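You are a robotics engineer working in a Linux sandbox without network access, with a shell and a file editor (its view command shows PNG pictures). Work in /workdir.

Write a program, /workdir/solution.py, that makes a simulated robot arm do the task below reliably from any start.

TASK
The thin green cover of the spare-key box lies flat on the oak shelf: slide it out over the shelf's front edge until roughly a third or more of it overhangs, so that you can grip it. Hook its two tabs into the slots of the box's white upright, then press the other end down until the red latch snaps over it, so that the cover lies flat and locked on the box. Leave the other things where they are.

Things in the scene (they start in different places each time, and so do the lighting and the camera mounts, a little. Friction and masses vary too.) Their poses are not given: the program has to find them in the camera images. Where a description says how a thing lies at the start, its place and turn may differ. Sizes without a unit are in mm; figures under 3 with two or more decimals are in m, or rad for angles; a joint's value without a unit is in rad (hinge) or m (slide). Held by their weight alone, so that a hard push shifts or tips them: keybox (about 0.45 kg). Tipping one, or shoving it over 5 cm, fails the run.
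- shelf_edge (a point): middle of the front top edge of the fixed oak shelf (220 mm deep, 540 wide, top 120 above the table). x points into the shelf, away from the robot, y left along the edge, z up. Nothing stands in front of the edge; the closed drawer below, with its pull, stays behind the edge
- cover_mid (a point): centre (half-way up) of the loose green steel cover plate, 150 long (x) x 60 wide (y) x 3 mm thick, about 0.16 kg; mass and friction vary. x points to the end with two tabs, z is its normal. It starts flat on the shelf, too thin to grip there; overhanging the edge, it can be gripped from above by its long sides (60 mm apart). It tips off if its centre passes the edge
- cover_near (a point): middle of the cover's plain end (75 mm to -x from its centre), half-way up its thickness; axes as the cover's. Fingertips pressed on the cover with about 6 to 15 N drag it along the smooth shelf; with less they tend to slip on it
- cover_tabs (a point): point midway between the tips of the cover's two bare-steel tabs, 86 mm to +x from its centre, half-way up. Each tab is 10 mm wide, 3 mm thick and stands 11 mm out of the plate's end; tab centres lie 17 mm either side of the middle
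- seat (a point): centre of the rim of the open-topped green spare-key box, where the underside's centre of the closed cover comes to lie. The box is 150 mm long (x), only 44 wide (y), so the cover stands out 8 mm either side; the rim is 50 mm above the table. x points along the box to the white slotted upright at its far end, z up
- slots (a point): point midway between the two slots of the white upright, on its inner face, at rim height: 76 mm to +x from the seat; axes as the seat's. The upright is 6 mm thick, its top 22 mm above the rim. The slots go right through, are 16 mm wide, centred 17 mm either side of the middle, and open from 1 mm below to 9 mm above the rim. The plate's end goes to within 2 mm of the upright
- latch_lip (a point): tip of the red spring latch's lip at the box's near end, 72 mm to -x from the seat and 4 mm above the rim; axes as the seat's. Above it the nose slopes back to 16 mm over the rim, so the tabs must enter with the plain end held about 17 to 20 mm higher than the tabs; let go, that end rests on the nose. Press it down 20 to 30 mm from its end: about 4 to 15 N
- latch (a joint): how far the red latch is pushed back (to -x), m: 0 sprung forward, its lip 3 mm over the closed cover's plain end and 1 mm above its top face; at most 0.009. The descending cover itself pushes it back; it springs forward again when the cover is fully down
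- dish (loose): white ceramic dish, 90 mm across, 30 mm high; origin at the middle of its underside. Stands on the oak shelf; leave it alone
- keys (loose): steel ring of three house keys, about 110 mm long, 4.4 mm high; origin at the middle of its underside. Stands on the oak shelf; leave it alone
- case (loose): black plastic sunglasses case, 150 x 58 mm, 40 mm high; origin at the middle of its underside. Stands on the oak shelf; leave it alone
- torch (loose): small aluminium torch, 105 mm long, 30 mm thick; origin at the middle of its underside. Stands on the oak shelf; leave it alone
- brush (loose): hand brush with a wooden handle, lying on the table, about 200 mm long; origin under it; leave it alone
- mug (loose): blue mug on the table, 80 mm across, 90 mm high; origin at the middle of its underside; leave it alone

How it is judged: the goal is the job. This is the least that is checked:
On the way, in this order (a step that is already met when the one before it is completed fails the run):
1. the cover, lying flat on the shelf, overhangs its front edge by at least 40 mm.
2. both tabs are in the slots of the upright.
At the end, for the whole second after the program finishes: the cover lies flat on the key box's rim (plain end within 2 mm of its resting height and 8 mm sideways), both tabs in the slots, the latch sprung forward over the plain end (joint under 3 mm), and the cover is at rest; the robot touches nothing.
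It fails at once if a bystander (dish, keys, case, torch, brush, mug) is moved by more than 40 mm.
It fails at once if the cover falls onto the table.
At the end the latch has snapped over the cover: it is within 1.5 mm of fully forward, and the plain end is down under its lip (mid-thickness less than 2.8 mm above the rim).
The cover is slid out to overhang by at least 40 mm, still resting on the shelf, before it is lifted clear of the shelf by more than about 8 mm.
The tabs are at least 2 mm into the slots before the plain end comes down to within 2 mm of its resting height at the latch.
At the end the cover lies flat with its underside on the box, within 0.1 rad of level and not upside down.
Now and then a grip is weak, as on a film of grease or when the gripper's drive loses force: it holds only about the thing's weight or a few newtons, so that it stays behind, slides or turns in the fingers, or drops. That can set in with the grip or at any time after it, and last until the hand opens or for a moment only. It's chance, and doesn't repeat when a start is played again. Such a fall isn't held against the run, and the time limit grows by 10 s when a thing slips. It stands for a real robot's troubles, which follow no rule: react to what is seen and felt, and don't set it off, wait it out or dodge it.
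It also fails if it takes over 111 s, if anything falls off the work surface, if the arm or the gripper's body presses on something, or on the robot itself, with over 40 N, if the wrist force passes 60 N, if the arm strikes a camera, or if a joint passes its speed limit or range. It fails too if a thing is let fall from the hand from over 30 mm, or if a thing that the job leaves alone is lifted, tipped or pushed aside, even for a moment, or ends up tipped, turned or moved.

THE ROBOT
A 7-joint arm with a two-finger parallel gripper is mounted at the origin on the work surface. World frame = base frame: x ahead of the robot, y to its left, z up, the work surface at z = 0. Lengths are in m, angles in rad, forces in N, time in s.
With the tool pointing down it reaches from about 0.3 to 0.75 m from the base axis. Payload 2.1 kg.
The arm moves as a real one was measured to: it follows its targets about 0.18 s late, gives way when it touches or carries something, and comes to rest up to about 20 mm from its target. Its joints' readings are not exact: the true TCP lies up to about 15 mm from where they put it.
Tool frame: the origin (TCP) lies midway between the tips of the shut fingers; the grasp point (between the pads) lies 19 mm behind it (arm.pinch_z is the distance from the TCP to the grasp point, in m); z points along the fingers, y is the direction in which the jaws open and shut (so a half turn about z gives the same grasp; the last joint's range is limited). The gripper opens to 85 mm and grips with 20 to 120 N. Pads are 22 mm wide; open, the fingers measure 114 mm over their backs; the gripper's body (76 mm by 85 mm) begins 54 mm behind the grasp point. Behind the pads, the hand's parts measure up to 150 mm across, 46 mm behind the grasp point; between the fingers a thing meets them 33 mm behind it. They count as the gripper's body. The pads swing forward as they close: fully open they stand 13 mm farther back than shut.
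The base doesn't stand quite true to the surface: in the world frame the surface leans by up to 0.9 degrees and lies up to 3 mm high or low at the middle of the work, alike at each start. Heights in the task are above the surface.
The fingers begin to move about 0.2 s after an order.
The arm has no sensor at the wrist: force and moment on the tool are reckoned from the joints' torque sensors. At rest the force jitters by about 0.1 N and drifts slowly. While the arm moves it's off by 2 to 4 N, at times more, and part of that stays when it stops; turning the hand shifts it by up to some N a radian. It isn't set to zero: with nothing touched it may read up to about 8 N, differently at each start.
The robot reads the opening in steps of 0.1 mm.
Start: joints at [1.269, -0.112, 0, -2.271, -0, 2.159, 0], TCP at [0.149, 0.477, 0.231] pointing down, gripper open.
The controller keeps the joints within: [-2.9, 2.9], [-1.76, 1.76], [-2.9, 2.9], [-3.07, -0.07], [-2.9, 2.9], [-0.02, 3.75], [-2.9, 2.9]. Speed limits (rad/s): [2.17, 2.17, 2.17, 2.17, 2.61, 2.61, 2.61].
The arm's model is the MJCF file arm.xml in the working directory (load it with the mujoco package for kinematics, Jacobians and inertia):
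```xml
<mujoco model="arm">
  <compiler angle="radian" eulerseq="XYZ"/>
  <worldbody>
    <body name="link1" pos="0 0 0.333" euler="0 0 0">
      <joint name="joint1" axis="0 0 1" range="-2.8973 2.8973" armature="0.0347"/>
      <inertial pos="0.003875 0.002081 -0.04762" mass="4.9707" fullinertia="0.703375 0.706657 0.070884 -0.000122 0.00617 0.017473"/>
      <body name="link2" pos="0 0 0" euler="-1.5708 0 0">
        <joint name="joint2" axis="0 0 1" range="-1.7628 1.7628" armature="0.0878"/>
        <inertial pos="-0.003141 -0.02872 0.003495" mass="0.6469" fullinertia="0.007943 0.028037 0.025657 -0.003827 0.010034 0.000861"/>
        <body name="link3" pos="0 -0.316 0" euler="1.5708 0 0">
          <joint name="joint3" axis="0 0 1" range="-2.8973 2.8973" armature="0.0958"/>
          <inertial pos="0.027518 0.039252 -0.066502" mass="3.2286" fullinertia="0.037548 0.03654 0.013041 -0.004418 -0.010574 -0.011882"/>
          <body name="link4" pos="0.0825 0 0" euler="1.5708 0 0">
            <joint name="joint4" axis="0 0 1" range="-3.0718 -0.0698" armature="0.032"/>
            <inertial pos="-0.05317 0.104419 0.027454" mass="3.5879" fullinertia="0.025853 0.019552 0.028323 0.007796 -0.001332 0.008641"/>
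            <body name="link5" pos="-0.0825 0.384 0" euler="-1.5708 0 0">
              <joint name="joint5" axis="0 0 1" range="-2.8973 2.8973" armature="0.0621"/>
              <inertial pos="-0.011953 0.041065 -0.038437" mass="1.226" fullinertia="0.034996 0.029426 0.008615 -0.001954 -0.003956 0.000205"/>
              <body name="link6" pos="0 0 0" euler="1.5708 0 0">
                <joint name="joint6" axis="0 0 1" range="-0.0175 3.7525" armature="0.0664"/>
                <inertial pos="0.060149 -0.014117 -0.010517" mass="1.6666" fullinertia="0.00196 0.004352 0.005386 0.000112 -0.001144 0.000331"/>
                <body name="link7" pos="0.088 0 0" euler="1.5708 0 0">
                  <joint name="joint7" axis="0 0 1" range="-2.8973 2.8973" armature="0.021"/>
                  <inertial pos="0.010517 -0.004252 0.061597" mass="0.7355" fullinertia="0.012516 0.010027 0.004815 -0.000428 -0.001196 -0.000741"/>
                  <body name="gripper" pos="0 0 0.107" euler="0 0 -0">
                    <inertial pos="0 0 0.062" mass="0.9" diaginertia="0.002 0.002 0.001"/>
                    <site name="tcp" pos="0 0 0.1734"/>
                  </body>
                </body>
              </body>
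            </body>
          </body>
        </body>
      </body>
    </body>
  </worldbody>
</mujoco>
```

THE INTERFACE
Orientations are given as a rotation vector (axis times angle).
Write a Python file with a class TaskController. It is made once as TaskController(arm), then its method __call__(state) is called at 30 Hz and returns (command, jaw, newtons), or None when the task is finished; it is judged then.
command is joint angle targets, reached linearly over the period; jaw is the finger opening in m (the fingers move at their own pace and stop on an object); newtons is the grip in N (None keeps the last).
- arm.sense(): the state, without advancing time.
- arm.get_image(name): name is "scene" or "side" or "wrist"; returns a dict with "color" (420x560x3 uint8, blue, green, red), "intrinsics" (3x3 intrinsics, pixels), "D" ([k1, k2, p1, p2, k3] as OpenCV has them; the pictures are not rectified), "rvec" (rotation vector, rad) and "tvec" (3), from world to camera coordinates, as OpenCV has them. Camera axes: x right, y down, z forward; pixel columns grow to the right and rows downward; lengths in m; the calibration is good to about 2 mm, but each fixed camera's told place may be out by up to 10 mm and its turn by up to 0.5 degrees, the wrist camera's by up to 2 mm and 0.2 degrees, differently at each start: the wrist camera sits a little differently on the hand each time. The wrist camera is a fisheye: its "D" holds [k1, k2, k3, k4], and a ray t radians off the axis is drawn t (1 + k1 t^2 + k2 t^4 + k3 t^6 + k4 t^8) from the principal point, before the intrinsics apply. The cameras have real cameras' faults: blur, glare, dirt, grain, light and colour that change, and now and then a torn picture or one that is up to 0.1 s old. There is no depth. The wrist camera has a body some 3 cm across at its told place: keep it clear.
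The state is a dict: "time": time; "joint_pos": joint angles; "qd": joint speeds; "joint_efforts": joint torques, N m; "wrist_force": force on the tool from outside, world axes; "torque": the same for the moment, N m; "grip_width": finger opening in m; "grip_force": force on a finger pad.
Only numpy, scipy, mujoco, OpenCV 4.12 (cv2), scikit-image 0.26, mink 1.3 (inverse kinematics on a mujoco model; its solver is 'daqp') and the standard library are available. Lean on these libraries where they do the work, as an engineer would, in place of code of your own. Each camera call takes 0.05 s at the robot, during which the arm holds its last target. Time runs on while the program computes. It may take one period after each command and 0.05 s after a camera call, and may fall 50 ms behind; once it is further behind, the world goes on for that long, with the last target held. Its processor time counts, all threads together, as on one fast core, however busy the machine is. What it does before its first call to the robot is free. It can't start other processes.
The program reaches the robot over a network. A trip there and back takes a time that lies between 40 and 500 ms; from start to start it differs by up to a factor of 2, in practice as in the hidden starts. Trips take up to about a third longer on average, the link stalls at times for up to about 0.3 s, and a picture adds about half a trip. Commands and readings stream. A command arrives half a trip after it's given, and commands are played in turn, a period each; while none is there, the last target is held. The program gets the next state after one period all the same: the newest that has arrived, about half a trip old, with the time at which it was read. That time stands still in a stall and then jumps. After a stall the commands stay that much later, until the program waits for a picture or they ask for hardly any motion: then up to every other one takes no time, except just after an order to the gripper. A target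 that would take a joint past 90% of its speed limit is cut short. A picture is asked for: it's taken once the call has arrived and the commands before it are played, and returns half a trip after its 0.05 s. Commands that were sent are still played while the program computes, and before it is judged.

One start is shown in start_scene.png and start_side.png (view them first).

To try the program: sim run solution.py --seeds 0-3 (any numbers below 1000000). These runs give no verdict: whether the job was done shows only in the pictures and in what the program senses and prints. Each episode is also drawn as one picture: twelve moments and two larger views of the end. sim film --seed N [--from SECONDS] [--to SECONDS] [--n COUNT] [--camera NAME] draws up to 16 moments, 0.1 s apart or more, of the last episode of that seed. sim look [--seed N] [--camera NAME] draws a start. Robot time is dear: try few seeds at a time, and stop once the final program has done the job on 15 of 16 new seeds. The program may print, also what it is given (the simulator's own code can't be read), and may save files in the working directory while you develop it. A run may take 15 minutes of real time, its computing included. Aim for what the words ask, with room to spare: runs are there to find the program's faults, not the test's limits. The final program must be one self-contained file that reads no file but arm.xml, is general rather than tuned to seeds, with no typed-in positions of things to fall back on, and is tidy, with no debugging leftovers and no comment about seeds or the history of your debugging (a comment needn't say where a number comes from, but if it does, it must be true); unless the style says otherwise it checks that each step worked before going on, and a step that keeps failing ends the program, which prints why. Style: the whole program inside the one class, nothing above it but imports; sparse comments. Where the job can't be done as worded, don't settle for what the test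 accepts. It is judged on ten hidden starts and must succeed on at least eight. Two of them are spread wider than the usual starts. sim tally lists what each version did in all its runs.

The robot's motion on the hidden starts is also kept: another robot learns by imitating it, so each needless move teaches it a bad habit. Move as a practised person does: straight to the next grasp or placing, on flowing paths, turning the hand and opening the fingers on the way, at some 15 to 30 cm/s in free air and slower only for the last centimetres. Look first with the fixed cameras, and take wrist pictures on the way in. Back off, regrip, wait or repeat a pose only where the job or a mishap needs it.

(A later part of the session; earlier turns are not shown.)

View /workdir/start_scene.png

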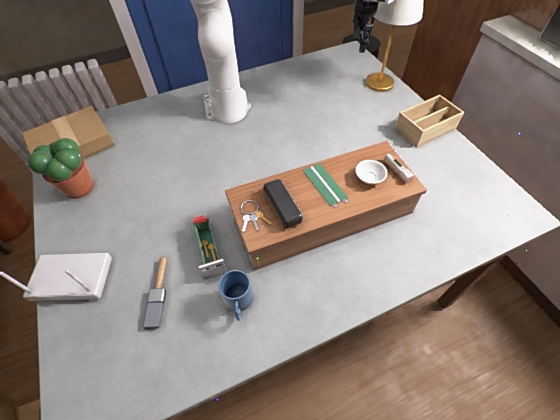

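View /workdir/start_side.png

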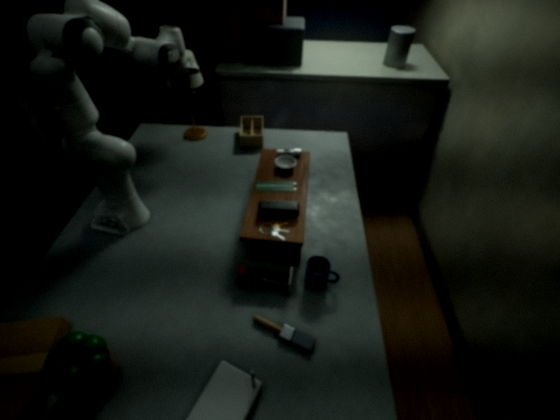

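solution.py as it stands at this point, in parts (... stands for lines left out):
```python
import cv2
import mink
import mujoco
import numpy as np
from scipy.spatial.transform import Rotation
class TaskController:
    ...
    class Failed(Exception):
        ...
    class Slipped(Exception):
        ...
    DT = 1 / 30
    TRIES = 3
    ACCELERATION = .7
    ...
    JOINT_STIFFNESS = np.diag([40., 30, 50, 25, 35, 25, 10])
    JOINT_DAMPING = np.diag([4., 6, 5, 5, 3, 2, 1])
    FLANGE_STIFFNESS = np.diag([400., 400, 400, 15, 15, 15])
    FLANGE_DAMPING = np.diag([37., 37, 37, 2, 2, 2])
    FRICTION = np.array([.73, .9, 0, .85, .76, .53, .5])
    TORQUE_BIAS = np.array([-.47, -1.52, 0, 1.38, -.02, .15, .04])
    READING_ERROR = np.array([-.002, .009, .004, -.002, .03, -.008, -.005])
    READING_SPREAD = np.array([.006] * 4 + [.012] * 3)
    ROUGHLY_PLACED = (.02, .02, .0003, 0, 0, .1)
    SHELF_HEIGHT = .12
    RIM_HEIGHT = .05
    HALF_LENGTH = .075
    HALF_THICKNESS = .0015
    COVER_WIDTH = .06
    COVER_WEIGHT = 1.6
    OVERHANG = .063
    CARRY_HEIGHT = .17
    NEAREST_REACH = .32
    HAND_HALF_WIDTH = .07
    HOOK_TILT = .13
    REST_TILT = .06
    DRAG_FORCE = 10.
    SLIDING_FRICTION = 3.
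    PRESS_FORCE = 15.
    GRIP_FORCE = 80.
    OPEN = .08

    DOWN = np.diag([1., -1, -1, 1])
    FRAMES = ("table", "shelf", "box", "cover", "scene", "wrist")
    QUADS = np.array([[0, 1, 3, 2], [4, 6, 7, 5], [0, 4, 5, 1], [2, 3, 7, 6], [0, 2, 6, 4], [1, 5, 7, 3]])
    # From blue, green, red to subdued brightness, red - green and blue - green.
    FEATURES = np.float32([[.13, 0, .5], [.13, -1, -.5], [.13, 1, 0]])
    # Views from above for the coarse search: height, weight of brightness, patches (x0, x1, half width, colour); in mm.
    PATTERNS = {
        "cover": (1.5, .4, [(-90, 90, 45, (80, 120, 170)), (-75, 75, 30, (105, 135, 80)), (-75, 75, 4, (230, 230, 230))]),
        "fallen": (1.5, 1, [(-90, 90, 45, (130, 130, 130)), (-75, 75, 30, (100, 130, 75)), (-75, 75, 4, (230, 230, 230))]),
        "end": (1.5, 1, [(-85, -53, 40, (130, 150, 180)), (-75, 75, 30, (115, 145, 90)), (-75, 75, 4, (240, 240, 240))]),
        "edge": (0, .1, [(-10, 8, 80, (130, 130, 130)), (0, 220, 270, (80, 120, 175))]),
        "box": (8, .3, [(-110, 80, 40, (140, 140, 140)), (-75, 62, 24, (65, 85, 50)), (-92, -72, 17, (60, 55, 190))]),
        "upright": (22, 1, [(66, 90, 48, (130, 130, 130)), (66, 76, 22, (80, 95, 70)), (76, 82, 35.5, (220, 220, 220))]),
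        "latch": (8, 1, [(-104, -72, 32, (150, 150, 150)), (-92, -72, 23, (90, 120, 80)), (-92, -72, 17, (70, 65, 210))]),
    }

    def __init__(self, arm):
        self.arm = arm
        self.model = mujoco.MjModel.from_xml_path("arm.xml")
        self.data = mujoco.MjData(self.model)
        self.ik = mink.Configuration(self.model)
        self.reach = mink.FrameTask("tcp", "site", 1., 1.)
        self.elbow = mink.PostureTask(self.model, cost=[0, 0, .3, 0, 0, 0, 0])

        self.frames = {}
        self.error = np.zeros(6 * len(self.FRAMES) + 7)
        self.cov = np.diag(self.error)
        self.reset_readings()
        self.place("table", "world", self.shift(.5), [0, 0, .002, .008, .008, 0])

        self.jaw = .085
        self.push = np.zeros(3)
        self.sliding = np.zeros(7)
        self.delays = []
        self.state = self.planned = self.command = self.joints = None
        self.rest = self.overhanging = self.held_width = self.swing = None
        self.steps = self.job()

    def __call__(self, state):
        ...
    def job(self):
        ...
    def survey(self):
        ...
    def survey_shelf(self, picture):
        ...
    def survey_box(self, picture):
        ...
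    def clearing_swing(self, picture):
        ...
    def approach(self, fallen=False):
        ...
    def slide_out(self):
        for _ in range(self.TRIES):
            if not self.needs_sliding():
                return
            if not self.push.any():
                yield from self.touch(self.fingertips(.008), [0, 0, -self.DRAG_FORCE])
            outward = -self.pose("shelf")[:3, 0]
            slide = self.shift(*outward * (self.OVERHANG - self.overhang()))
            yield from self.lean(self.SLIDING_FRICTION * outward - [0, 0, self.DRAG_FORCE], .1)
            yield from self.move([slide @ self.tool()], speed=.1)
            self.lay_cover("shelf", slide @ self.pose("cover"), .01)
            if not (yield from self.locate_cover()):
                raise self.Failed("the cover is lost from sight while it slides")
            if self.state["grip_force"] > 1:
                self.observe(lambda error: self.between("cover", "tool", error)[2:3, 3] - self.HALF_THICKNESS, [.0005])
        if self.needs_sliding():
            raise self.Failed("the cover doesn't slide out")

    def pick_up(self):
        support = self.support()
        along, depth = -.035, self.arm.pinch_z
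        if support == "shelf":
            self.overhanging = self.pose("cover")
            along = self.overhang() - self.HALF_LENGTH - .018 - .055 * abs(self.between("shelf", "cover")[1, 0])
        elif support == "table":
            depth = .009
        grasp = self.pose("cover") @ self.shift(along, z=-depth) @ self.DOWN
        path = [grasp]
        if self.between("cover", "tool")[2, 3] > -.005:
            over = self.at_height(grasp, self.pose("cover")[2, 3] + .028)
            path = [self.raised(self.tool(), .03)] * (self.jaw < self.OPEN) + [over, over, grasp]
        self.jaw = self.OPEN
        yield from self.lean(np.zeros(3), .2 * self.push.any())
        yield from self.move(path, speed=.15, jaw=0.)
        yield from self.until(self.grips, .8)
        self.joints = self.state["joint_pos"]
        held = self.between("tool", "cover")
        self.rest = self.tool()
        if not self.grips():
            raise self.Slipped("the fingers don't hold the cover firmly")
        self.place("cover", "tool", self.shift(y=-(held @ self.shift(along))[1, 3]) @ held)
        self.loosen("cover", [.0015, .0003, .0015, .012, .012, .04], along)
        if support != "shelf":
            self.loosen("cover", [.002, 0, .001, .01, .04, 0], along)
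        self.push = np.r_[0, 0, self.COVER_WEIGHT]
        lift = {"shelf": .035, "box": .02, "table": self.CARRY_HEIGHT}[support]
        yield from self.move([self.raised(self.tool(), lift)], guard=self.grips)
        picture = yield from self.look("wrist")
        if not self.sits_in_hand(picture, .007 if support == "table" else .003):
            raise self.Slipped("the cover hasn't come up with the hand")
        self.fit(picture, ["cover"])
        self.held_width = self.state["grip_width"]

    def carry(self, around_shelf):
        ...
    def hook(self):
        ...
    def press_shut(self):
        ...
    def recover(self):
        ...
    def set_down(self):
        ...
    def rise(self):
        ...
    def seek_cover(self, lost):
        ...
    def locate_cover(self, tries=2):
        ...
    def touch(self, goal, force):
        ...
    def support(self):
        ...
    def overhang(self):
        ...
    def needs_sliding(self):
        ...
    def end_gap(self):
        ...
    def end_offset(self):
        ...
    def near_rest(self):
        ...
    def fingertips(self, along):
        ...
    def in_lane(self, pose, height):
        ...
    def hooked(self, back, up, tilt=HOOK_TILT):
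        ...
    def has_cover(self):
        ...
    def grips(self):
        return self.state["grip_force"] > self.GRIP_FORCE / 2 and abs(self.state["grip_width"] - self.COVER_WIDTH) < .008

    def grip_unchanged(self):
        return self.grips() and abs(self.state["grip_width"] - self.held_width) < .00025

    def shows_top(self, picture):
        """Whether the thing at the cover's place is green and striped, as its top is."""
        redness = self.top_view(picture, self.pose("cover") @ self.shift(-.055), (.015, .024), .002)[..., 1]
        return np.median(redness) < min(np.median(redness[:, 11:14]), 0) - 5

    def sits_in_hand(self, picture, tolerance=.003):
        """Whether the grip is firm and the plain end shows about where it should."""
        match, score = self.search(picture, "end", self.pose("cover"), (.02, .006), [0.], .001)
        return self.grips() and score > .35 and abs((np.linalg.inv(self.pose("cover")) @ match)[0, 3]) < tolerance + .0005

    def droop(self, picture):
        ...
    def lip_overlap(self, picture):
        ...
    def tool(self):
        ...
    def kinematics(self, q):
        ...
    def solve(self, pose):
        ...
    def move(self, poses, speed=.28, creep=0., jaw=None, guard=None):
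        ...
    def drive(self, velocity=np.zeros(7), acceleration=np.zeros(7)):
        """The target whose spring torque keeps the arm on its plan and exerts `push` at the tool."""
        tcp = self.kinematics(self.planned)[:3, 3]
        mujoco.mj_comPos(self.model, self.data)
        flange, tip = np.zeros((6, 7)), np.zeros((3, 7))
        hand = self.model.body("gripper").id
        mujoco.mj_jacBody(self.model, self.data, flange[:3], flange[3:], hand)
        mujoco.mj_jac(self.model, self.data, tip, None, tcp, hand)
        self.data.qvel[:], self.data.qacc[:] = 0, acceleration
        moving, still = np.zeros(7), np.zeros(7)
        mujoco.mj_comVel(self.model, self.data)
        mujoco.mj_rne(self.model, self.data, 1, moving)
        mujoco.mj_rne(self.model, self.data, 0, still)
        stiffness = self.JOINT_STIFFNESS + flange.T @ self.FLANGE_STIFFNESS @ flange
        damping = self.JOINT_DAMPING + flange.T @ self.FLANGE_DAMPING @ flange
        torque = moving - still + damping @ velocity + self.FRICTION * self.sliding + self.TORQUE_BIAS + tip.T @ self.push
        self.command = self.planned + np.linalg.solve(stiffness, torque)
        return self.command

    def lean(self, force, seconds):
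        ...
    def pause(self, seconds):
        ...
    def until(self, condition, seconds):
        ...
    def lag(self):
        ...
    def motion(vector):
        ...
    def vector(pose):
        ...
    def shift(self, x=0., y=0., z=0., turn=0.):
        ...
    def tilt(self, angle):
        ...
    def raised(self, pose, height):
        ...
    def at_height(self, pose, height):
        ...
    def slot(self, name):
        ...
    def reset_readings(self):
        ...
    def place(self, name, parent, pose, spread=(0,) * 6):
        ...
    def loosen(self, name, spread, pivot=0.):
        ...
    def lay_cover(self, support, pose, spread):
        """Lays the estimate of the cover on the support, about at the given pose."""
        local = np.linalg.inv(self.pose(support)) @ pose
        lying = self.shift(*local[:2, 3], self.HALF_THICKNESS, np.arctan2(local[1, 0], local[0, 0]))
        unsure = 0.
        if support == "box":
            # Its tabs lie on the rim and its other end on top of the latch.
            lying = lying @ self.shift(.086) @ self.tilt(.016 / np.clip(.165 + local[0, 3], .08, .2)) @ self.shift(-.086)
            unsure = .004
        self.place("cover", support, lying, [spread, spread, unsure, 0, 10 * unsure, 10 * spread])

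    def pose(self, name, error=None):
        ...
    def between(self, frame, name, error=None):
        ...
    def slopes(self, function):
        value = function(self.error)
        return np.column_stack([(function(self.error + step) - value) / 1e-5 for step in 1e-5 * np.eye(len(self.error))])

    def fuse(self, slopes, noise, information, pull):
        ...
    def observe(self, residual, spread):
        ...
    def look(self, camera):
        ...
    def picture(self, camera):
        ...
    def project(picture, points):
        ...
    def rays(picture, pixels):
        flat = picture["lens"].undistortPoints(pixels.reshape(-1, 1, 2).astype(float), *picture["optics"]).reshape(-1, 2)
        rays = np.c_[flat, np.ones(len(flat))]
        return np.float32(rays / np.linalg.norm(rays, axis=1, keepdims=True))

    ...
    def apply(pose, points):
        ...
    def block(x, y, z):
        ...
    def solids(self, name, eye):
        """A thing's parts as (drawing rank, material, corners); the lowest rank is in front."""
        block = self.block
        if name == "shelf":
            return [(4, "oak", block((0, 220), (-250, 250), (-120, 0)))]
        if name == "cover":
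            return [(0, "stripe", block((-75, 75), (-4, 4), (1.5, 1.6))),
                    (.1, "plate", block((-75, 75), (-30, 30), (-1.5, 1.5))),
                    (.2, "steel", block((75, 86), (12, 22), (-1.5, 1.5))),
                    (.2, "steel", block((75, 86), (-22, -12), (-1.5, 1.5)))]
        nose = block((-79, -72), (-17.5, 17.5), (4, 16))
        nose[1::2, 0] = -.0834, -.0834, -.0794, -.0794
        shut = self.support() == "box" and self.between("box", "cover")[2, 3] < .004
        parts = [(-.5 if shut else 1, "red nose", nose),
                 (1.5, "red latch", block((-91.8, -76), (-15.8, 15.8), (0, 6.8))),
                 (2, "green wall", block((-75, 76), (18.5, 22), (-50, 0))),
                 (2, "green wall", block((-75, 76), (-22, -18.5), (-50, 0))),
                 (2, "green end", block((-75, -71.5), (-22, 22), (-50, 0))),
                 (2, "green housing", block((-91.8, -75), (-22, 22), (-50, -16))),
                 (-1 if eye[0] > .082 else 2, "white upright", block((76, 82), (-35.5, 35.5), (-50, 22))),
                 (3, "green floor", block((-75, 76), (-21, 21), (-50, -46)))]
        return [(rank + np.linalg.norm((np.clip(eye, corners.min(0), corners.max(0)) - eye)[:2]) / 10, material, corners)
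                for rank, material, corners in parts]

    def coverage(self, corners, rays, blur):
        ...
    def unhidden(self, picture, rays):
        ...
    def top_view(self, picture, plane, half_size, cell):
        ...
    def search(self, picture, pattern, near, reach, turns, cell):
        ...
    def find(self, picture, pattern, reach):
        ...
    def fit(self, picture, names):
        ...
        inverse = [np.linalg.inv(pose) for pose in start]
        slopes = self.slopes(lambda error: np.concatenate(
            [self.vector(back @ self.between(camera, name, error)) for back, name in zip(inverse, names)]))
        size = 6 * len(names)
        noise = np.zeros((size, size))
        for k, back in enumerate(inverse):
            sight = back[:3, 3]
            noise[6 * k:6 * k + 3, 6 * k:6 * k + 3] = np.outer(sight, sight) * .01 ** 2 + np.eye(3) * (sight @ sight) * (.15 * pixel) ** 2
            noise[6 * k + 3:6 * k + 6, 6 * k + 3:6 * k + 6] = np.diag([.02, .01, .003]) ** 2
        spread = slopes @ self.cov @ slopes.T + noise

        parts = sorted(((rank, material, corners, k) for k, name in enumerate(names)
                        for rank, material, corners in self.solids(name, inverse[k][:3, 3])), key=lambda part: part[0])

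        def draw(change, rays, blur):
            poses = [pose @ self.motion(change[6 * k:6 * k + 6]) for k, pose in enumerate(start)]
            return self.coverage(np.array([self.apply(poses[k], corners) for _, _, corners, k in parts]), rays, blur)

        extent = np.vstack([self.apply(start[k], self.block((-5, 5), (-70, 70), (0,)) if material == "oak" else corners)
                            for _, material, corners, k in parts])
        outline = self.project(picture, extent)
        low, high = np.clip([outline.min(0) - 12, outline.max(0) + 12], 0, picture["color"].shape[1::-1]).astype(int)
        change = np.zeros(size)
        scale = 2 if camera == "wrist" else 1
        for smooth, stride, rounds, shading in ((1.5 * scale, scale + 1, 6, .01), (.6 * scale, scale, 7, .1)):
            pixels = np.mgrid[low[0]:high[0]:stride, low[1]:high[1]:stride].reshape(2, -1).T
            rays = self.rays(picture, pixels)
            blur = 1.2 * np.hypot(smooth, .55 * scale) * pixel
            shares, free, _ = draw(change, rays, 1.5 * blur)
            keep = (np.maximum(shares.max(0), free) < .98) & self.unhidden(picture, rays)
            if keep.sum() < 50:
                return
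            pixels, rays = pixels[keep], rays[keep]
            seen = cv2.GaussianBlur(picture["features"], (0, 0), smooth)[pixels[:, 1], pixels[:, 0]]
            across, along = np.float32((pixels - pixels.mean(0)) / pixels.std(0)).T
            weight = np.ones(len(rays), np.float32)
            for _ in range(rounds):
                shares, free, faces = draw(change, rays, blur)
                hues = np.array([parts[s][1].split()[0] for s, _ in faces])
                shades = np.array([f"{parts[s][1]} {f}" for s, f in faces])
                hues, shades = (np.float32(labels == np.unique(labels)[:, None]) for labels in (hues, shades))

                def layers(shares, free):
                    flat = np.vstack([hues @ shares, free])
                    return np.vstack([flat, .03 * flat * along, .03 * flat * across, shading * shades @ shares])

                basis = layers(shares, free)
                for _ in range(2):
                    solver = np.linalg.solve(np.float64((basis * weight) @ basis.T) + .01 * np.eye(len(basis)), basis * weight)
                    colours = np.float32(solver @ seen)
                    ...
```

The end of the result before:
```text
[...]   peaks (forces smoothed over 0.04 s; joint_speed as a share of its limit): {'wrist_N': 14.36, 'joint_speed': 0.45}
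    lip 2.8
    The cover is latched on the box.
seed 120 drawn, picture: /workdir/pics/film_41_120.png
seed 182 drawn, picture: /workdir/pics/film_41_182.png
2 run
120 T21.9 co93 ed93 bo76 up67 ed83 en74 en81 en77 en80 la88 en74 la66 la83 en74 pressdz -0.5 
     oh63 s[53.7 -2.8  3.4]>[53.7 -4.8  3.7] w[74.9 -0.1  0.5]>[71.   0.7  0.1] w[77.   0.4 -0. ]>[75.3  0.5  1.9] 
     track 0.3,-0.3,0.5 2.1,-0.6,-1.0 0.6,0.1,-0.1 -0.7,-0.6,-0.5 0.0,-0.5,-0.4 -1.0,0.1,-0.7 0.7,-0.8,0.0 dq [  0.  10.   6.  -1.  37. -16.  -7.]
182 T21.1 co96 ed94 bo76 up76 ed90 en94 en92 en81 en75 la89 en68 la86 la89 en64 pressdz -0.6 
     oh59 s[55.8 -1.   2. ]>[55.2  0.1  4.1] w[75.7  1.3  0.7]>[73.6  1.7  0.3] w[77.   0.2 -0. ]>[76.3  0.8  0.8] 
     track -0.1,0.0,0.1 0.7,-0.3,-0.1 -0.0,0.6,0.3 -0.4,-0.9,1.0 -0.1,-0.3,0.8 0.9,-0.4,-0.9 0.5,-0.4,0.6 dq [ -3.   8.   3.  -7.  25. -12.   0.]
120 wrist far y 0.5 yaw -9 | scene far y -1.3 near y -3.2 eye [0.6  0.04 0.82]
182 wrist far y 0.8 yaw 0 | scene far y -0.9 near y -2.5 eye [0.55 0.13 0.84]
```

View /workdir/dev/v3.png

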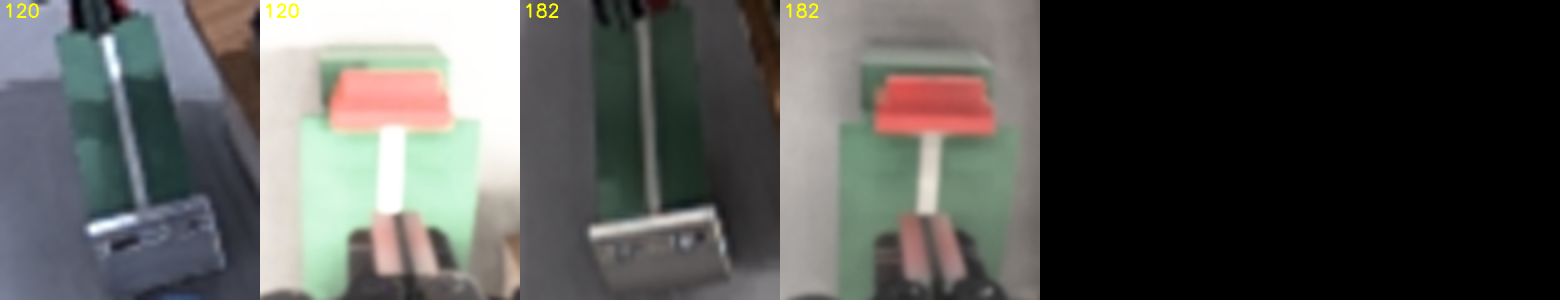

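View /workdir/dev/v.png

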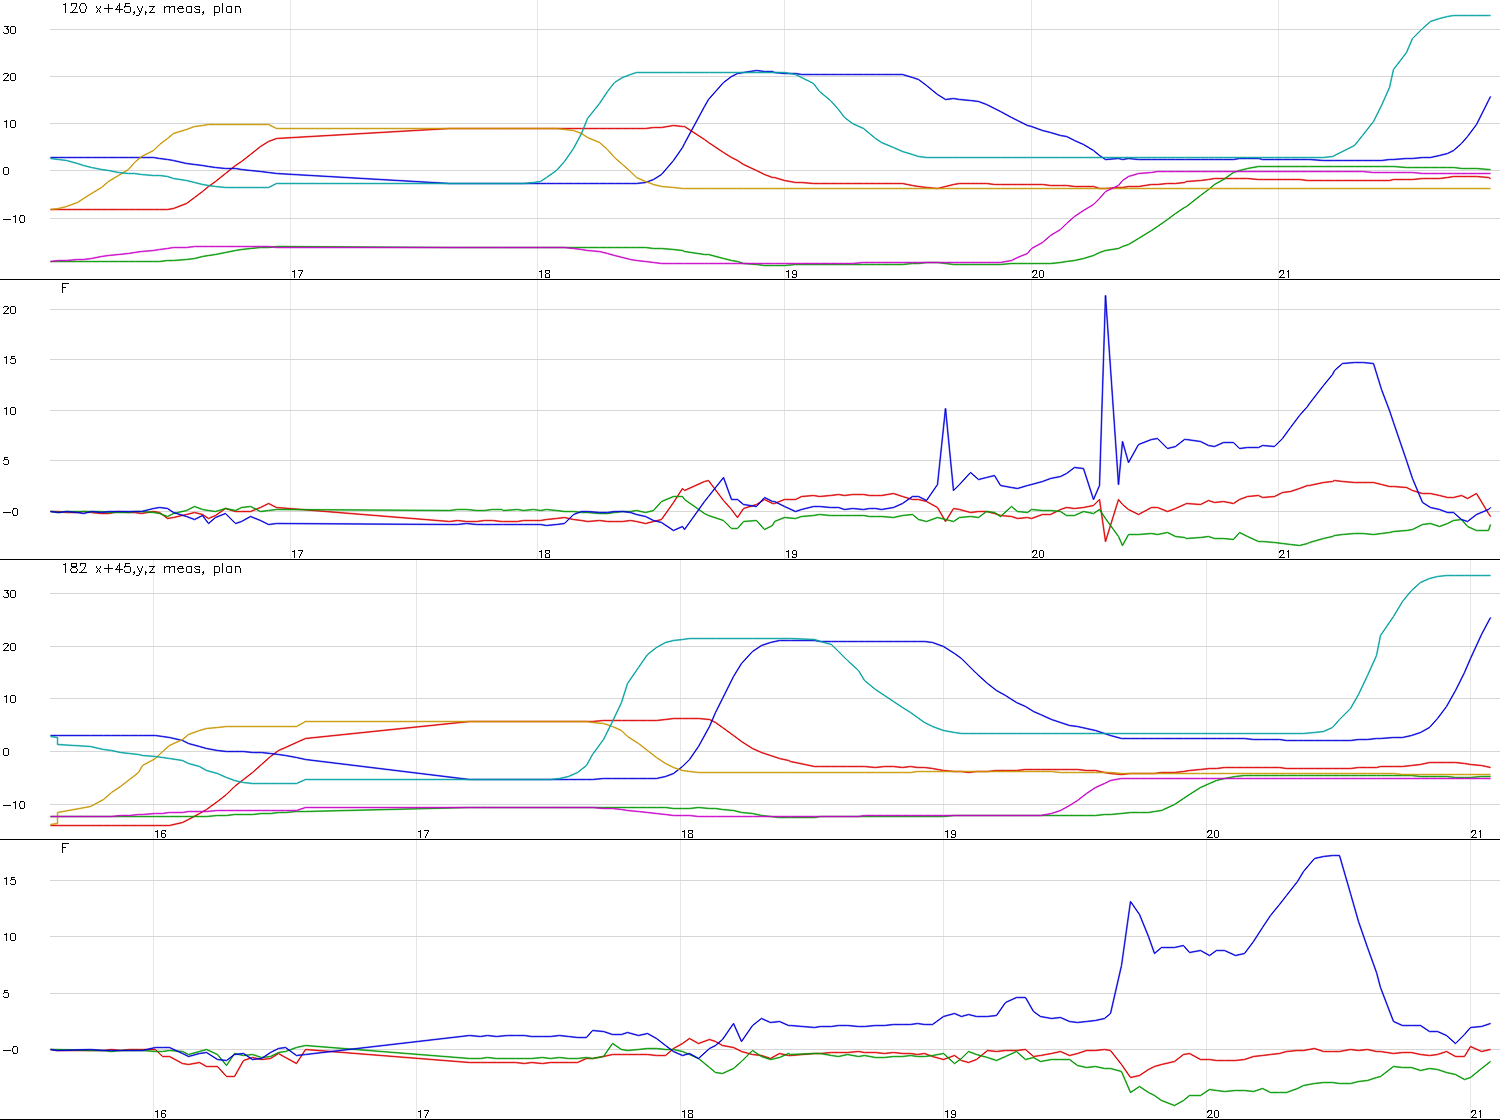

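```bash
cd /workdir; python - <<'E'
s=open('solution.py').read()
def rep(a,b):
    global s
    assert s.count(a)==1,a
    s=s.replace(a,b)
a=s.index("    # Views from above");b=s.index("    def __init__")
s=s[:a]+'''    OAK, GREY, WHITE = (80, 120, 175), (130, 130, 130), (230, 230, 230)
    # Top views for the coarse search: height, weight of brightness, patches (x0, x1, half width, colour); in mm.
    PATTERNS = {
        "cover": (1.5, .4, [(-90, 90, 45, OAK), (-75, 75, 30, (105, 135, 80)), (-75, 75, 4, WHITE)]),
        "fallen": (1.5, 1, [(-90, 90, 45, GREY), (-75, 75, 30, (100, 130, 75)), (-75, 75, 4, WHITE)]),
        "end": (1.5, 1, [(-85, -53, 40, (130, 150, 180)), (-75, 75, 30, (115, 145, 90)), (-75, 75, 4, WHITE)]),
        "edge": (0, .1, [(-10, 8, 80, GREY), (0, 220, 270, OAK)]),
        "box": (8, .3, [(-110, 80, 40, (140,) * 3), (-75, 62, 24, (65, 85, 50)), (-92, -72, 17, (60, 55, 190))]),
        "upright": (22, 1, [(66, 90, 48, GREY), (66, 76, 22, (80, 95, 70)), (76, 82, 35.5, WHITE)]),
        "latch": (8, 1, [(-104, -72, 32, (150,) * 3), (-92, -72, 23, (90, 120, 80)), (-92, -72, 17, (70, 65, 210))]),
    }

'''+s[b:]
rep("""        return self.state["grip_force"] > self.GRIP_FORCE / 2 and abs(self.state["grip_width"] - self.COVER_WIDTH) < .008
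""","""        squeezes = self.state["grip_force"] > self.GRIP_FORCE / 2
        return squeezes and abs(self.state["grip_width"] - self.COVER_WIDTH) < .008
""")
rep("""        return self.grips() and score > .35 and abs((np.linalg.inv(self.pose("cover")) @ match)[0, 3]) < tolerance + .0005
""","""        slid = (np.linalg.inv(self.pose("cover")) @ match)[0, 3]
        return self.grips() and score > .35 and abs(slid) < tolerance
""")
rep("def sits_in_hand(self, picture, tolerance=.003):","def sits_in_hand(self, picture, tolerance=.0035):")
rep(""".007 if support == "table" else .003)""",""".0075 if support == "table" else .0035)""")
rep("""        torque = moving - still + damping @ velocity + self.FRICTION * self.sliding + self.TORQUE_BIAS + tip.T @ self.push
""","""        losses = damping @ velocity + self.FRICTION * self.sliding + self.TORQUE_BIAS
        torque = moving - still + losses + tip.T @ self.push
""")
rep("""            lying = lying @ self.shift(.086) @ self.tilt(.016 / np.clip(.165 + local[0, 3], .08, .2)) @ self.shift(-.086)
""","""            slope = .016 / np.clip(.165 + local[0, 3], .08, .2)
            lying = lying @ self.shift(.086) @ self.tilt(slope) @ self.shift(-.086)
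""")
rep("""        return np.column_stack([(function(self.error + step) - value) / 1e-5 for step in 1e-5 * np.eye(len(self.error))])
""","""        return np.column_stack([function(self.error + step) - value for step in 1e-5 * np.eye(len(self.error))]) / 1e-5
""")
rep("""        flat = picture["lens"].undistortPoints(pixels.reshape(-1, 1, 2).astype(float), *picture["optics"]).reshape(-1, 2)
""","""        flat = picture["lens"].undistortPoints(np.float64(pixels).reshape(-1, 1, 2), *picture["optics"]).reshape(-1, 2)
""")
rep("""        return [(rank + np.linalg.norm((np.clip(eye, corners.min(0), corners.max(0)) - eye)[:2]) / 10, material, corners)
                for rank, material, corners in parts]
""","""        ranges = [np.linalg.norm((np.clip(eye, corners.min(0), corners.max(0)) - eye)[:2]) for _, _, corners in parts]
        return [(rank + distance / 10, material, corners) for distance, (rank, material, corners) in zip(ranges, parts)]
""")
rep("""            noise[6 * k:6 * k + 3, 6 * k:6 * k + 3] = np.outer(sight, sight) * .01 ** 2 + np.eye(3) * (sight @ sight) * (.15 * pixel) ** 2
            noise[6 * k + 3:6 * k + 6, 6 * k + 3:6 * k + 6] = np.diag([.02, .01, .003]) ** 2
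""","""            own = noise[6 * k:6 * k + 6, 6 * k:6 * k + 6]
            own[:3, :3] = np.outer(sight, sight) * .01 ** 2 + np.eye(3) * (sight @ sight) * (.15 * pixel) ** 2
            own[3:, 3:] = np.diag([.02, .01, .003]) ** 2
""")
rep("""                    solver = np.linalg.solve(np.float64((basis * weight) @ basis.T) + .01 * np.eye(len(basis)), basis * weight)
""","""                    weighted = basis * weight
                    solver = np.linalg.solve(np.float64(weighted @ basis.T) + .01 * np.eye(len(basis)), weighted)
""")
rep("    SLIDING_FRICTION = 3.\n","    SHELF_FRICTION = 3.\n")
s=s.replace("SLIDING_FRICTION","SHELF_FRICTION")
open('solution.py','w').write(s)
E
awk 'length>120{print FNR": "length}' solution.py; sed -n 100,470p solution.py; cd dev; export OMP_NUM_THREADS=1; python t5.py | tail -6; python replay.py 120 182 | head -3
```

```text
        except self.Failed as reason:
            print(f"Stopped: {reason}")
            return None

    # ---- the job ----

    def job(self):
        self.planned = self.command = self.joints = self.state["joint_pos"].copy()
        self.survey()
        yield from self.approach()
        for _ in range(self.TRIES + 1):
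            try:
                support = self.support()
                if support == "shelf":
                    yield from self.slide_out()
                yield from self.pick_up()
                if support != "box":
                    yield from self.carry(around_shelf=support == "shelf")
                yield from self.hook()
                break
            except self.Slipped as mishap:
                print(f"Gripping again: {mishap}")
                yield from self.recover()
        else:
            raise self.Failed("the cover keeps slipping")
        yield from self.press_shut()
        print("The cover is latched on the box.")

    def survey(self):
        for _ in range(self.TRIES):
            picture = self.picture("scene")
            if self.survey_shelf(picture) and self.survey_box(picture):
                self.swing = self.clearing_swing(picture)
                return
        raise self.Failed("the cover, the shelf's edge and the box can't all be seen")

    def survey_shelf(self, picture):
        top = self.raised(self.pose("table"), self.SHELF_HEIGHT)
        cover, score = self.search(picture, "cover", top, (.25, .55), np.arange(-1, 1.01, .1), .004)
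        front = cover @ self.shift(-self.HALF_LENGTH - .035)
        edge, edge_score = self.search(picture, "edge", front, (.05, .002), np.arange(-.5, .51, .04), .002)
        if score < .5 or edge_score < .3:
            return False
        self.place("shelf", "table", np.linalg.inv(self.pose("table")) @ edge, self.ROUGHLY_PLACED)
        self.lay_cover("shelf", cover, .01)
        self.fit(picture, ["cover", "shelf"])
        return True

    def survey_box(self, picture):
        rim = self.raised(self.pose("table"), self.RIM_HEIGHT)
        box, score = self.search(picture, "box", rim, (.25, .65), np.arange(-1, 1.01, .1), .004)
        if score < .5:
            return False
        # That match is sure of the red latch; the upright's white top gives the direction.
        upright, _ = self.search(picture, "upright", box, (.015, .07), [-.24, -.12, 0, .12, .24], .002)
        aside = (np.linalg.inv(box) @ upright @ self.shift(.079))[1, 3]
        box = box @ self.shift(-.082, turn=aside / .161) @ self.shift(.082)
        self.place("box", "table", np.linalg.inv(self.pose("table")) @ box, self.ROUGHLY_PLACED)
        self.fit(picture, ["box"])
        return True

    def clearing_swing(self, picture):
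        """The angle at which the cover must be hooked in for the hand to clear the shelf's side."""
        x, y, _ = (self.between("shelf", "box") @ self.shift(-.04))[:3, 3]
        side = np.sign(y)
        near = self.pose("shelf") @ self.shift(.11, side * .27, turn=-side * np.pi / 2)
        edge, _ = self.search(picture, "edge", near, (.08, .002), [0.], .002)
        gap = abs(y - (np.linalg.inv(self.pose("shelf")) @ edge)[1, 3])
        return -side * np.clip((self.HAND_HALF_WIDTH - gap) / .115, 0, .15) * (x > -.045)

    def approach(self, fallen=False):
        """Brings the hand over the lying cover and looks at it closely."""
        self.jaw = 0. if self.needs_sliding() else self.OPEN
        above = self.raised(self.fingertips(.008 if self.needs_sliding() else -.02), .07)
        if np.linalg.norm(above[:2, 3]) < self.NEAREST_REACH:
            raise self.Failed("the cover lies too near the base to be reached")
        height = max(self.tool()[2, 3], above[2, 3] + .03)
        yield from self.move([self.at_height(above, height), above])
        picture = yield from self.locate_cover()
        if not picture or fallen and not self.shows_top(picture):
            raise self.Failed("the wrist camera doesn't find the cover lying right side up")

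    def slide_out(self):
        for _ in range(self.TRIES):
            if not self.needs_sliding():
                return
            if not self.push.any():
                yield from self.touch(self.fingertips(.008), [0, 0, -self.DRAG_FORCE])
            outward = -self.pose("shelf")[:3, 0]
            slide = self.shift(*outward * (self.OVERHANG - self.overhang()))
            yield from self.lean(self.SHELF_FRICTION * outward - [0, 0, self.DRAG_FORCE], .1)
            yield from self.move([slide @ self.tool()], speed=.1)
            self.lay_cover("shelf", slide @ self.pose("cover"), .01)
            if not (yield from self.locate_cover()):
                raise self.Failed("the cover is lost from sight while it slides")
            if self.state["grip_force"] > 1:
                self.observe(lambda error: self.between("cover", "tool", error)[2:3, 3] - self.HALF_THICKNESS, [.0005])
        if self.needs_sliding():
            raise self.Failed("the cover doesn't slide out")

    def pick_up(self):
        support = self.support()
        along, depth = -.035, self.arm.pinch_z
        if support == "shelf":
            self.overhanging = self.pose("cover")
            along = self.overhang() - self.HALF_LENGTH - .018 - .055 * abs(self.between("shelf", "cover")[1, 0])
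        elif support == "table":
            depth = .009
        grasp = self.pose("cover") @ self.shift(along, z=-depth) @ self.DOWN
        path = [grasp]
        if self.between("cover", "tool")[2, 3] > -.005:
            over = self.at_height(grasp, self.pose("cover")[2, 3] + .028)
            path = [self.raised(self.tool(), .03)] * (self.jaw < self.OPEN) + [over, over, grasp]
        self.jaw = self.OPEN
        yield from self.lean(np.zeros(3), .2 * self.push.any())
        yield from self.move(path, speed=.15, jaw=0.)
        yield from self.until(self.grips, .8)
        self.joints = self.state["joint_pos"]
        held = self.between("tool", "cover")
        self.rest = self.tool()
        if not self.grips():
            raise self.Slipped("the fingers don't hold the cover firmly")
        self.place("cover", "tool", self.shift(y=-(held @ self.shift(along))[1, 3]) @ held)
        self.loosen("cover", [.0015, .0003, .0015, .012, .012, .04], along)
        if support != "shelf":
            self.loosen("cover", [.002, 0, .001, .01, .04, 0], along)
        self.push = np.r_[0, 0, self.COVER_WEIGHT]
        lift = {"shelf": .035, "box": .02, "table": self.CARRY_HEIGHT}[support]
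        yield from self.move([self.raised(self.tool(), lift)], guard=self.grips)
        picture = yield from self.look("wrist")
        if not self.sits_in_hand(picture, .0075 if support == "table" else .0035):
            raise self.Slipped("the cover hasn't come up with the hand")
        self.fit(picture, ["cover"])
        self.held_width = self.state["grip_width"]

    def carry(self, around_shelf):
        self.rest = self.overhanging @ self.between("cover", "tool")
        hover = self.hooked(.012, .1, 0.)
        over = self.at_height(hover, self.CARRY_HEIGHT)
        first, second = (self.in_lane(pose, self.CARRY_HEIGHT) for pose in (self.tool(), hover))
        path = [first, first, second, second, over, hover] if around_shelf else [over, over, hover]
        yield from self.move(path, guard=self.grip_unchanged)
        for _ in range(self.TRIES):
            picture = yield from self.look("wrist")
            if not (self.grip_unchanged() and self.sits_in_hand(picture)):
                raise self.Slipped("the cover has moved in the fingers")
            self.reset_readings()
            if self.find(picture, "latch", .025):
                if self.droop(picture) > .1:
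                    raise self.Slipped("the cover droops")
                self.fit(picture, ["cover", "box"])
                return
        raise self.Failed("the wrist camera doesn't find the latch")

    def hook(self):
        for attempt in range(self.TRIES):
            self.rest = self.hooked(.05, 0., .17)
            entry = self.hooked(.018, .003)
            above = self.at_height(entry, max(self.tool()[2, 3], entry[2, 3]))
            yield from self.move([above, entry], speed=.2, creep=.004, guard=self.has_cover)
            self.fit((yield from self.look("scene")), ["cover", "box"])
            # The tabs slide in along the rim, which sets their height.
            home = self.hooked(0., 0.)
            path = [self.hooked(.016, -.001), home, home, self.hooked(0., 0., self.REST_TILT + .3 * abs(self.swing))]
            yield from self.move(path, speed=.04, guard=self.has_cover)

            picture = yield from self.look("wrist")
            firm = self.sits_in_hand(picture)
            self.loosen("box", [.005, .002, 0, 0, 0, .01])
            if not firm:
                self.loosen("cover", [.01, 0, .003, 0, .02, 0])
            if (firm or self.find(picture, "end", .02)) and self.find(picture, "latch", .015):
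                self.fit(picture, ["cover", "box"])
                if abs(self.end_gap()) < .0045 + .0015 * attempt:
                    return
            if not firm:
                raise self.Slipped("the cover has slid in the fingers")
            print("Hooking again: the tabs have missed the slots")
        raise self.Failed("the tabs don't go into the slots")

    def press_shut(self):
        self.jaw = self.COVER_WIDTH + .008
        yield from self.lean(np.zeros(3), .35)
        for attempt in range(self.TRIES):
            aside = self.end_offset() * (abs(self.end_offset()) > .004)
            self.place("cover", "box", self.shift(z=self.HALF_THICKNESS), [.002, .003, .0005, .003, .02, .02])
            forward, left, up = self.pose("box")[:3, :3].T
            spot = self.fingertips(.027 - self.HALF_LENGTH)
            start = self.shift(*.85 * aside * left) @ spot
            if self.jaw:
                yield from self.move([self.raised(self.tool(), .025), self.raised(start, .018)], speed=.15, jaw=0.)
                yield from self.pause(.3)
            # A plain end that sticks on top of the nose has to be nudged towards the upright.
            force = 3 * attempt * forward - (self.PRESS_FORCE + 2 * attempt) * up
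            if aside:
                # Straighten it with a light touch, or the box comes along.
                yield from self.touch(start, forward - 2 * np.sign(aside) * left - 6 * up)
                yield from self.move([spot], speed=.04)
                yield from self.lean(force, .25)
            else:
                yield from self.touch(spot, force)
            yield from self.pause(.15)
            yield from self.lean(np.zeros(3), .2)
            yield from self.move([self.raised(spot, .03)], speed=.15)
            picture = yield from self.look("wrist")
            self.loosen("box", [.002, .001, 0, 0, 0, .005])
            if aside:
                for name, pattern in (("box", "latch"), ("cover", "end")):
                    self.loosen(name, [0, 0, 0, 0, 0, .05], self.HALF_LENGTH)
                    self.find(picture, pattern, .015)
            self.fit(picture, ["cover", "box"])
            if self.lip_overlap(picture) > .0015 and abs(self.end_offset()) < .006:
                return
        raise self.Failed("the latch doesn't snap over the cover")

    def recover(self):
        """After a slip: sets the cover down if it is still between the fingers, and finds it again."""
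        yield from self.pause(self.lag() + .2)
        self.joints = self.planned = self.state["joint_pos"].copy()
        held = self.between("tool", "cover")
        self.loosen("box", [.006, .006, 0, 0, 0, .04])
        if self.has_cover():
            yield from self.set_down()
        lost = self.tool() @ held
        self.jaw = self.OPEN
        yield from self.lean(np.zeros(3), .5)
        if self.near_rest():
            self.place("cover", "world", self.rest @ held)
            support = min(("shelf", "box", "table"), key=lambda name: abs(self.between(name, "cover")[2, 3]))
            self.lay_cover(support, self.rest @ held, .02)
            if (yield from self.locate_cover(tries=1)):
                if support == "box":
                    self.fit(self.picture("scene"), ["cover", "box"])
                if self.needs_sliding():
                    yield from self.rise()
                    yield from self.approach()
                return
        yield from self.rise()
        yield from self.seek_cover(lost)
        yield from self.approach(fallen=True)

    def set_down(self):
        """Lays the cover down at `rest`. It may be hanging, so from afar its tabs land first and are drawn flat."""
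        corner = self.at_height(self.rest, self.tool()[2, 3])
        try:
            if not self.near_rest():
                top = self.raised(self.rest @ self.shift(.155), .155)
                first, second = (self.in_lane(pose, top[2, 3]) for pose in (self.tool(), top))
                up = self.at_height(self.tool(), top[2, 3])
                yield from self.move([up, up, first, first, second, second, top], guard=self.has_cover)
                corner = self.raised(self.rest @ self.shift(.04), .1)
            yield from self.move([corner, self.rest], speed=.15, creep=.01, guard=self.has_cover)
        except self.Slipped:
            print("The cover has dropped on the way back")

    def rise(self):
        yield from self.move([self.at_height(self.tool(), max(self.tool()[2, 3], self.CARRY_HEIGHT + .02))])

    def seek_cover(self, lost):
        """Looks for the cover on whatever it may have fallen on."""
        for camera in ("scene", "wrist"):
            picture = yield from self.look(camera)
            eye = self.between("shelf", camera)[:3, 3]
            matches = [(0., None, None)]
            for support, pattern in (("shelf", "cover"), ("box", "fallen"), ("table", "fallen")):
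                self.lay_cover(support, lost, 0.)
                near, reach = self.pose("cover"), (.3, .3)
                if support == "box":
                    near, reach = self.pose("box") @ self.shift(-.02, z=.008), (.05, .02)
                pose, score = self.search(picture, pattern, near, reach, np.arange(-1.5, 1.51, .1), .004)
                sight = (np.linalg.inv(self.pose("shelf")) @ pose)[:3, 3] - eye
                x, y, _ = eye - sight * eye[2] / sight[2]
                if support == "box" or (support == "shelf") == (0 < x < .22 and abs(y) < .27):
                    matches.append((score, support, pose))
            score, support, pose = max(matches, key=lambda match: match[0])
            if score > .7:
                self.lay_cover(support, pose, .02)
                self.fit(picture, ["cover"] + [support] * (support != "table"))
                return
        raise self.Failed("the cover has dropped and isn't seen lying flat, right side up")

    def locate_cover(self, tries=2):
        """Refines the lying cover's pose with the wrist camera; returns the picture if it was found."""
        for _ in range(tries):
            picture = yield from self.look("wrist")
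            if self.find(picture, "end", .035):
                self.fit(picture, ["cover"] + [self.support()] * (self.support() != "table"))
                return picture
        return None

    def touch(self, goal, force):
        """Sets the fingertips down at the goal and presses with the given force."""
        yield from self.move([self.raised(goal, .015), goal], speed=.2, creep=.008)
        yield from self.lean(force, np.linalg.norm(force) / 40)

    def support(self):
        return self.frames["cover"][0]

    def overhang(self):
        return -(self.between("shelf", "cover") @ self.shift(-self.HALF_LENGTH))[0, 3]

    def needs_sliding(self):
        return self.support() == "shelf" and self.overhang() < self.OVERHANG - .012

    def end_gap(self):
        """Distance from the cover's leading corner to the upright."""
        return .076 - self.apply(self.between("box", "cover"), self.block((75,), (-30, 30), (0,)))[:, 0].max()

    def end_offset(self):
        """How far the plain end lies to the left of the box's centre line."""
        return (self.between("box", "cover") @ self.shift(-self.HALF_LENGTH))[1, 3]

    def near_rest(self):
        return np.linalg.norm((self.tool() - self.rest)[:2, 3]) < .06

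    def fingertips(self, along):
        """Tool pose with the shut fingers' tips on the cover's centre line."""
        return self.pose("cover") @ self.shift(along, z=self.HALF_THICKNESS) @ self.DOWN

    def in_lane(self, pose, height):
        """The tool pose moved to the front of the shelf, where the held cover is clear of what stands on it."""
        shelf = self.pose("shelf")
        aside = np.clip((np.linalg.inv(shelf) @ pose)[1, 3], -.36, .36)
        spot = (shelf @ self.shift(-.13, aside))[:2, 3]
        spot *= max(1, self.NEAREST_REACH / np.linalg.norm(spot))
        return self.at_height(self.shift(*spot - pose[:2, 3]) @ pose, height)

    def hooked(self, back, up, tilt=HOOK_TILT):
        """Tool pose that holds the cover's far end this far back from the upright and up from the rim."""
        slots = self.pose("box") @ self.shift(.076, turn=self.swing)
        far_end = slots @ self.shift(-back - abs(self.swing) * self.COVER_WIDTH / 2, z=up) @ self.tilt(tilt)
        return far_end @ self.shift(-self.HALF_LENGTH, z=self.HALF_THICKNESS) @ self.between("cover", "tool")

    def has_cover(self):
        return self.state["grip_width"] > self.COVER_WIDTH / 2

    def grips(self):
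        squeezes = self.state["grip_force"] > self.GRIP_FORCE / 2
        return squeezes and abs(self.state["grip_width"] - self.COVER_WIDTH) < .008

    def grip_unchanged(self):
        return self.grips() and abs(self.state["grip_width"] - self.held_width) < .00025

    def shows_top(self, picture):
        """Whether the thing at the cover's place is green and striped, as its top is."""
        redness = self.top_view(picture, self.pose("cover") @ self.shift(-.055), (.015, .024), .002)[..., 1]
        return np.median(redness) < min(np.median(redness[:, 11:14]), 0) - 5

    def sits_in_hand(self, picture, tolerance=.0035):
        """Whether the grip is firm and the plain end shows about where it should."""
        match, score = self.search(picture, "end", self.pose("cover"), (.02, .006), [0.], .001)
        slid = (np.linalg.inv(self.pose("cover")) @ match)[0, 3]
        return self.grips() and score > .35 and abs(slid) < tolerance

    def droop(self, picture):
        """How far the cover has turned between the pads, by a trial fit."""
        held = self.between("cover", "tool")
        kept = self.error.copy(), self.cov.copy()
        self.loosen("cover", [.002, .0005, .0003, .02, .1, .02], held[0, 3])
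        self.fit(picture, ["cover", "box"])
        turn = self.vector(held @ self.between("tool", "cover"))[4]
        self.error, self.cov = kept
        return abs(turn)

    def lip_overlap(self, picture):
        """How far the red lip reaches over the plain end, whose corners show on either side of it."""
        cell = .0004
        plane = self.pose("cover") @ self.shift(-self.HALF_LENGTH, z=self.HALF_THICKNESS)
        slope = np.gradient(cv2.GaussianBlur(self.top_view(picture, plane, (.007, .028), cell), (0, 0), 1.5), axis=0)
        aside = abs(np.linspace(-.028, .028, slope.shape[1]) + self.end_offset())
        end = np.linalg.norm(slope[:, aside > .024], axis=2).mean(1).argmax()
517 [-2.  0.  4.] [-2.  0.  4.] [0.92, 0.94, 0.69, 0.71, 0.87] 0.093
163
[-0.87  2.25 29.44 -0.67  0.73 10.84  0.93  0.92  0.82  0.7   0.79]
[ 3.16  5.06 66.1   3.16  1.34 17.88  0.03  0.05  0.03  0.06  0.09]
[ -10.38   -8.59 -113.22  -10.38   -3.29  -51.11    0.8     0.54    0.69    0.55    0.32]
[  6.13  23.73 273.04   8.05   8.08  83.14   0.96   0.96   0.87   0.8    0.91]
120 hand [ 31.2   0.4 -16.2  -5.7  -1.6  10.3] s[53.7 -4.8  3.7][-0.1 -2.   0.3] w[71.   0.7  0.1][-3.9  0.8 -0.3] w[75.3  0.5  1.9][-1.7  0.1  1.9] The cover is latched on the bo
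182 hand [ 36.8   1.  -16.5  -4.7 -11.1  27.9] s[55.2  0.1  4.1][-0.6  1.1  2. ] w[73.6  1.7  0.3][-2.   0.5 -0.4] w[76.3  0.8  0.8][-0.7  0.6  0.8] The cover is latched on the bo
dq
```

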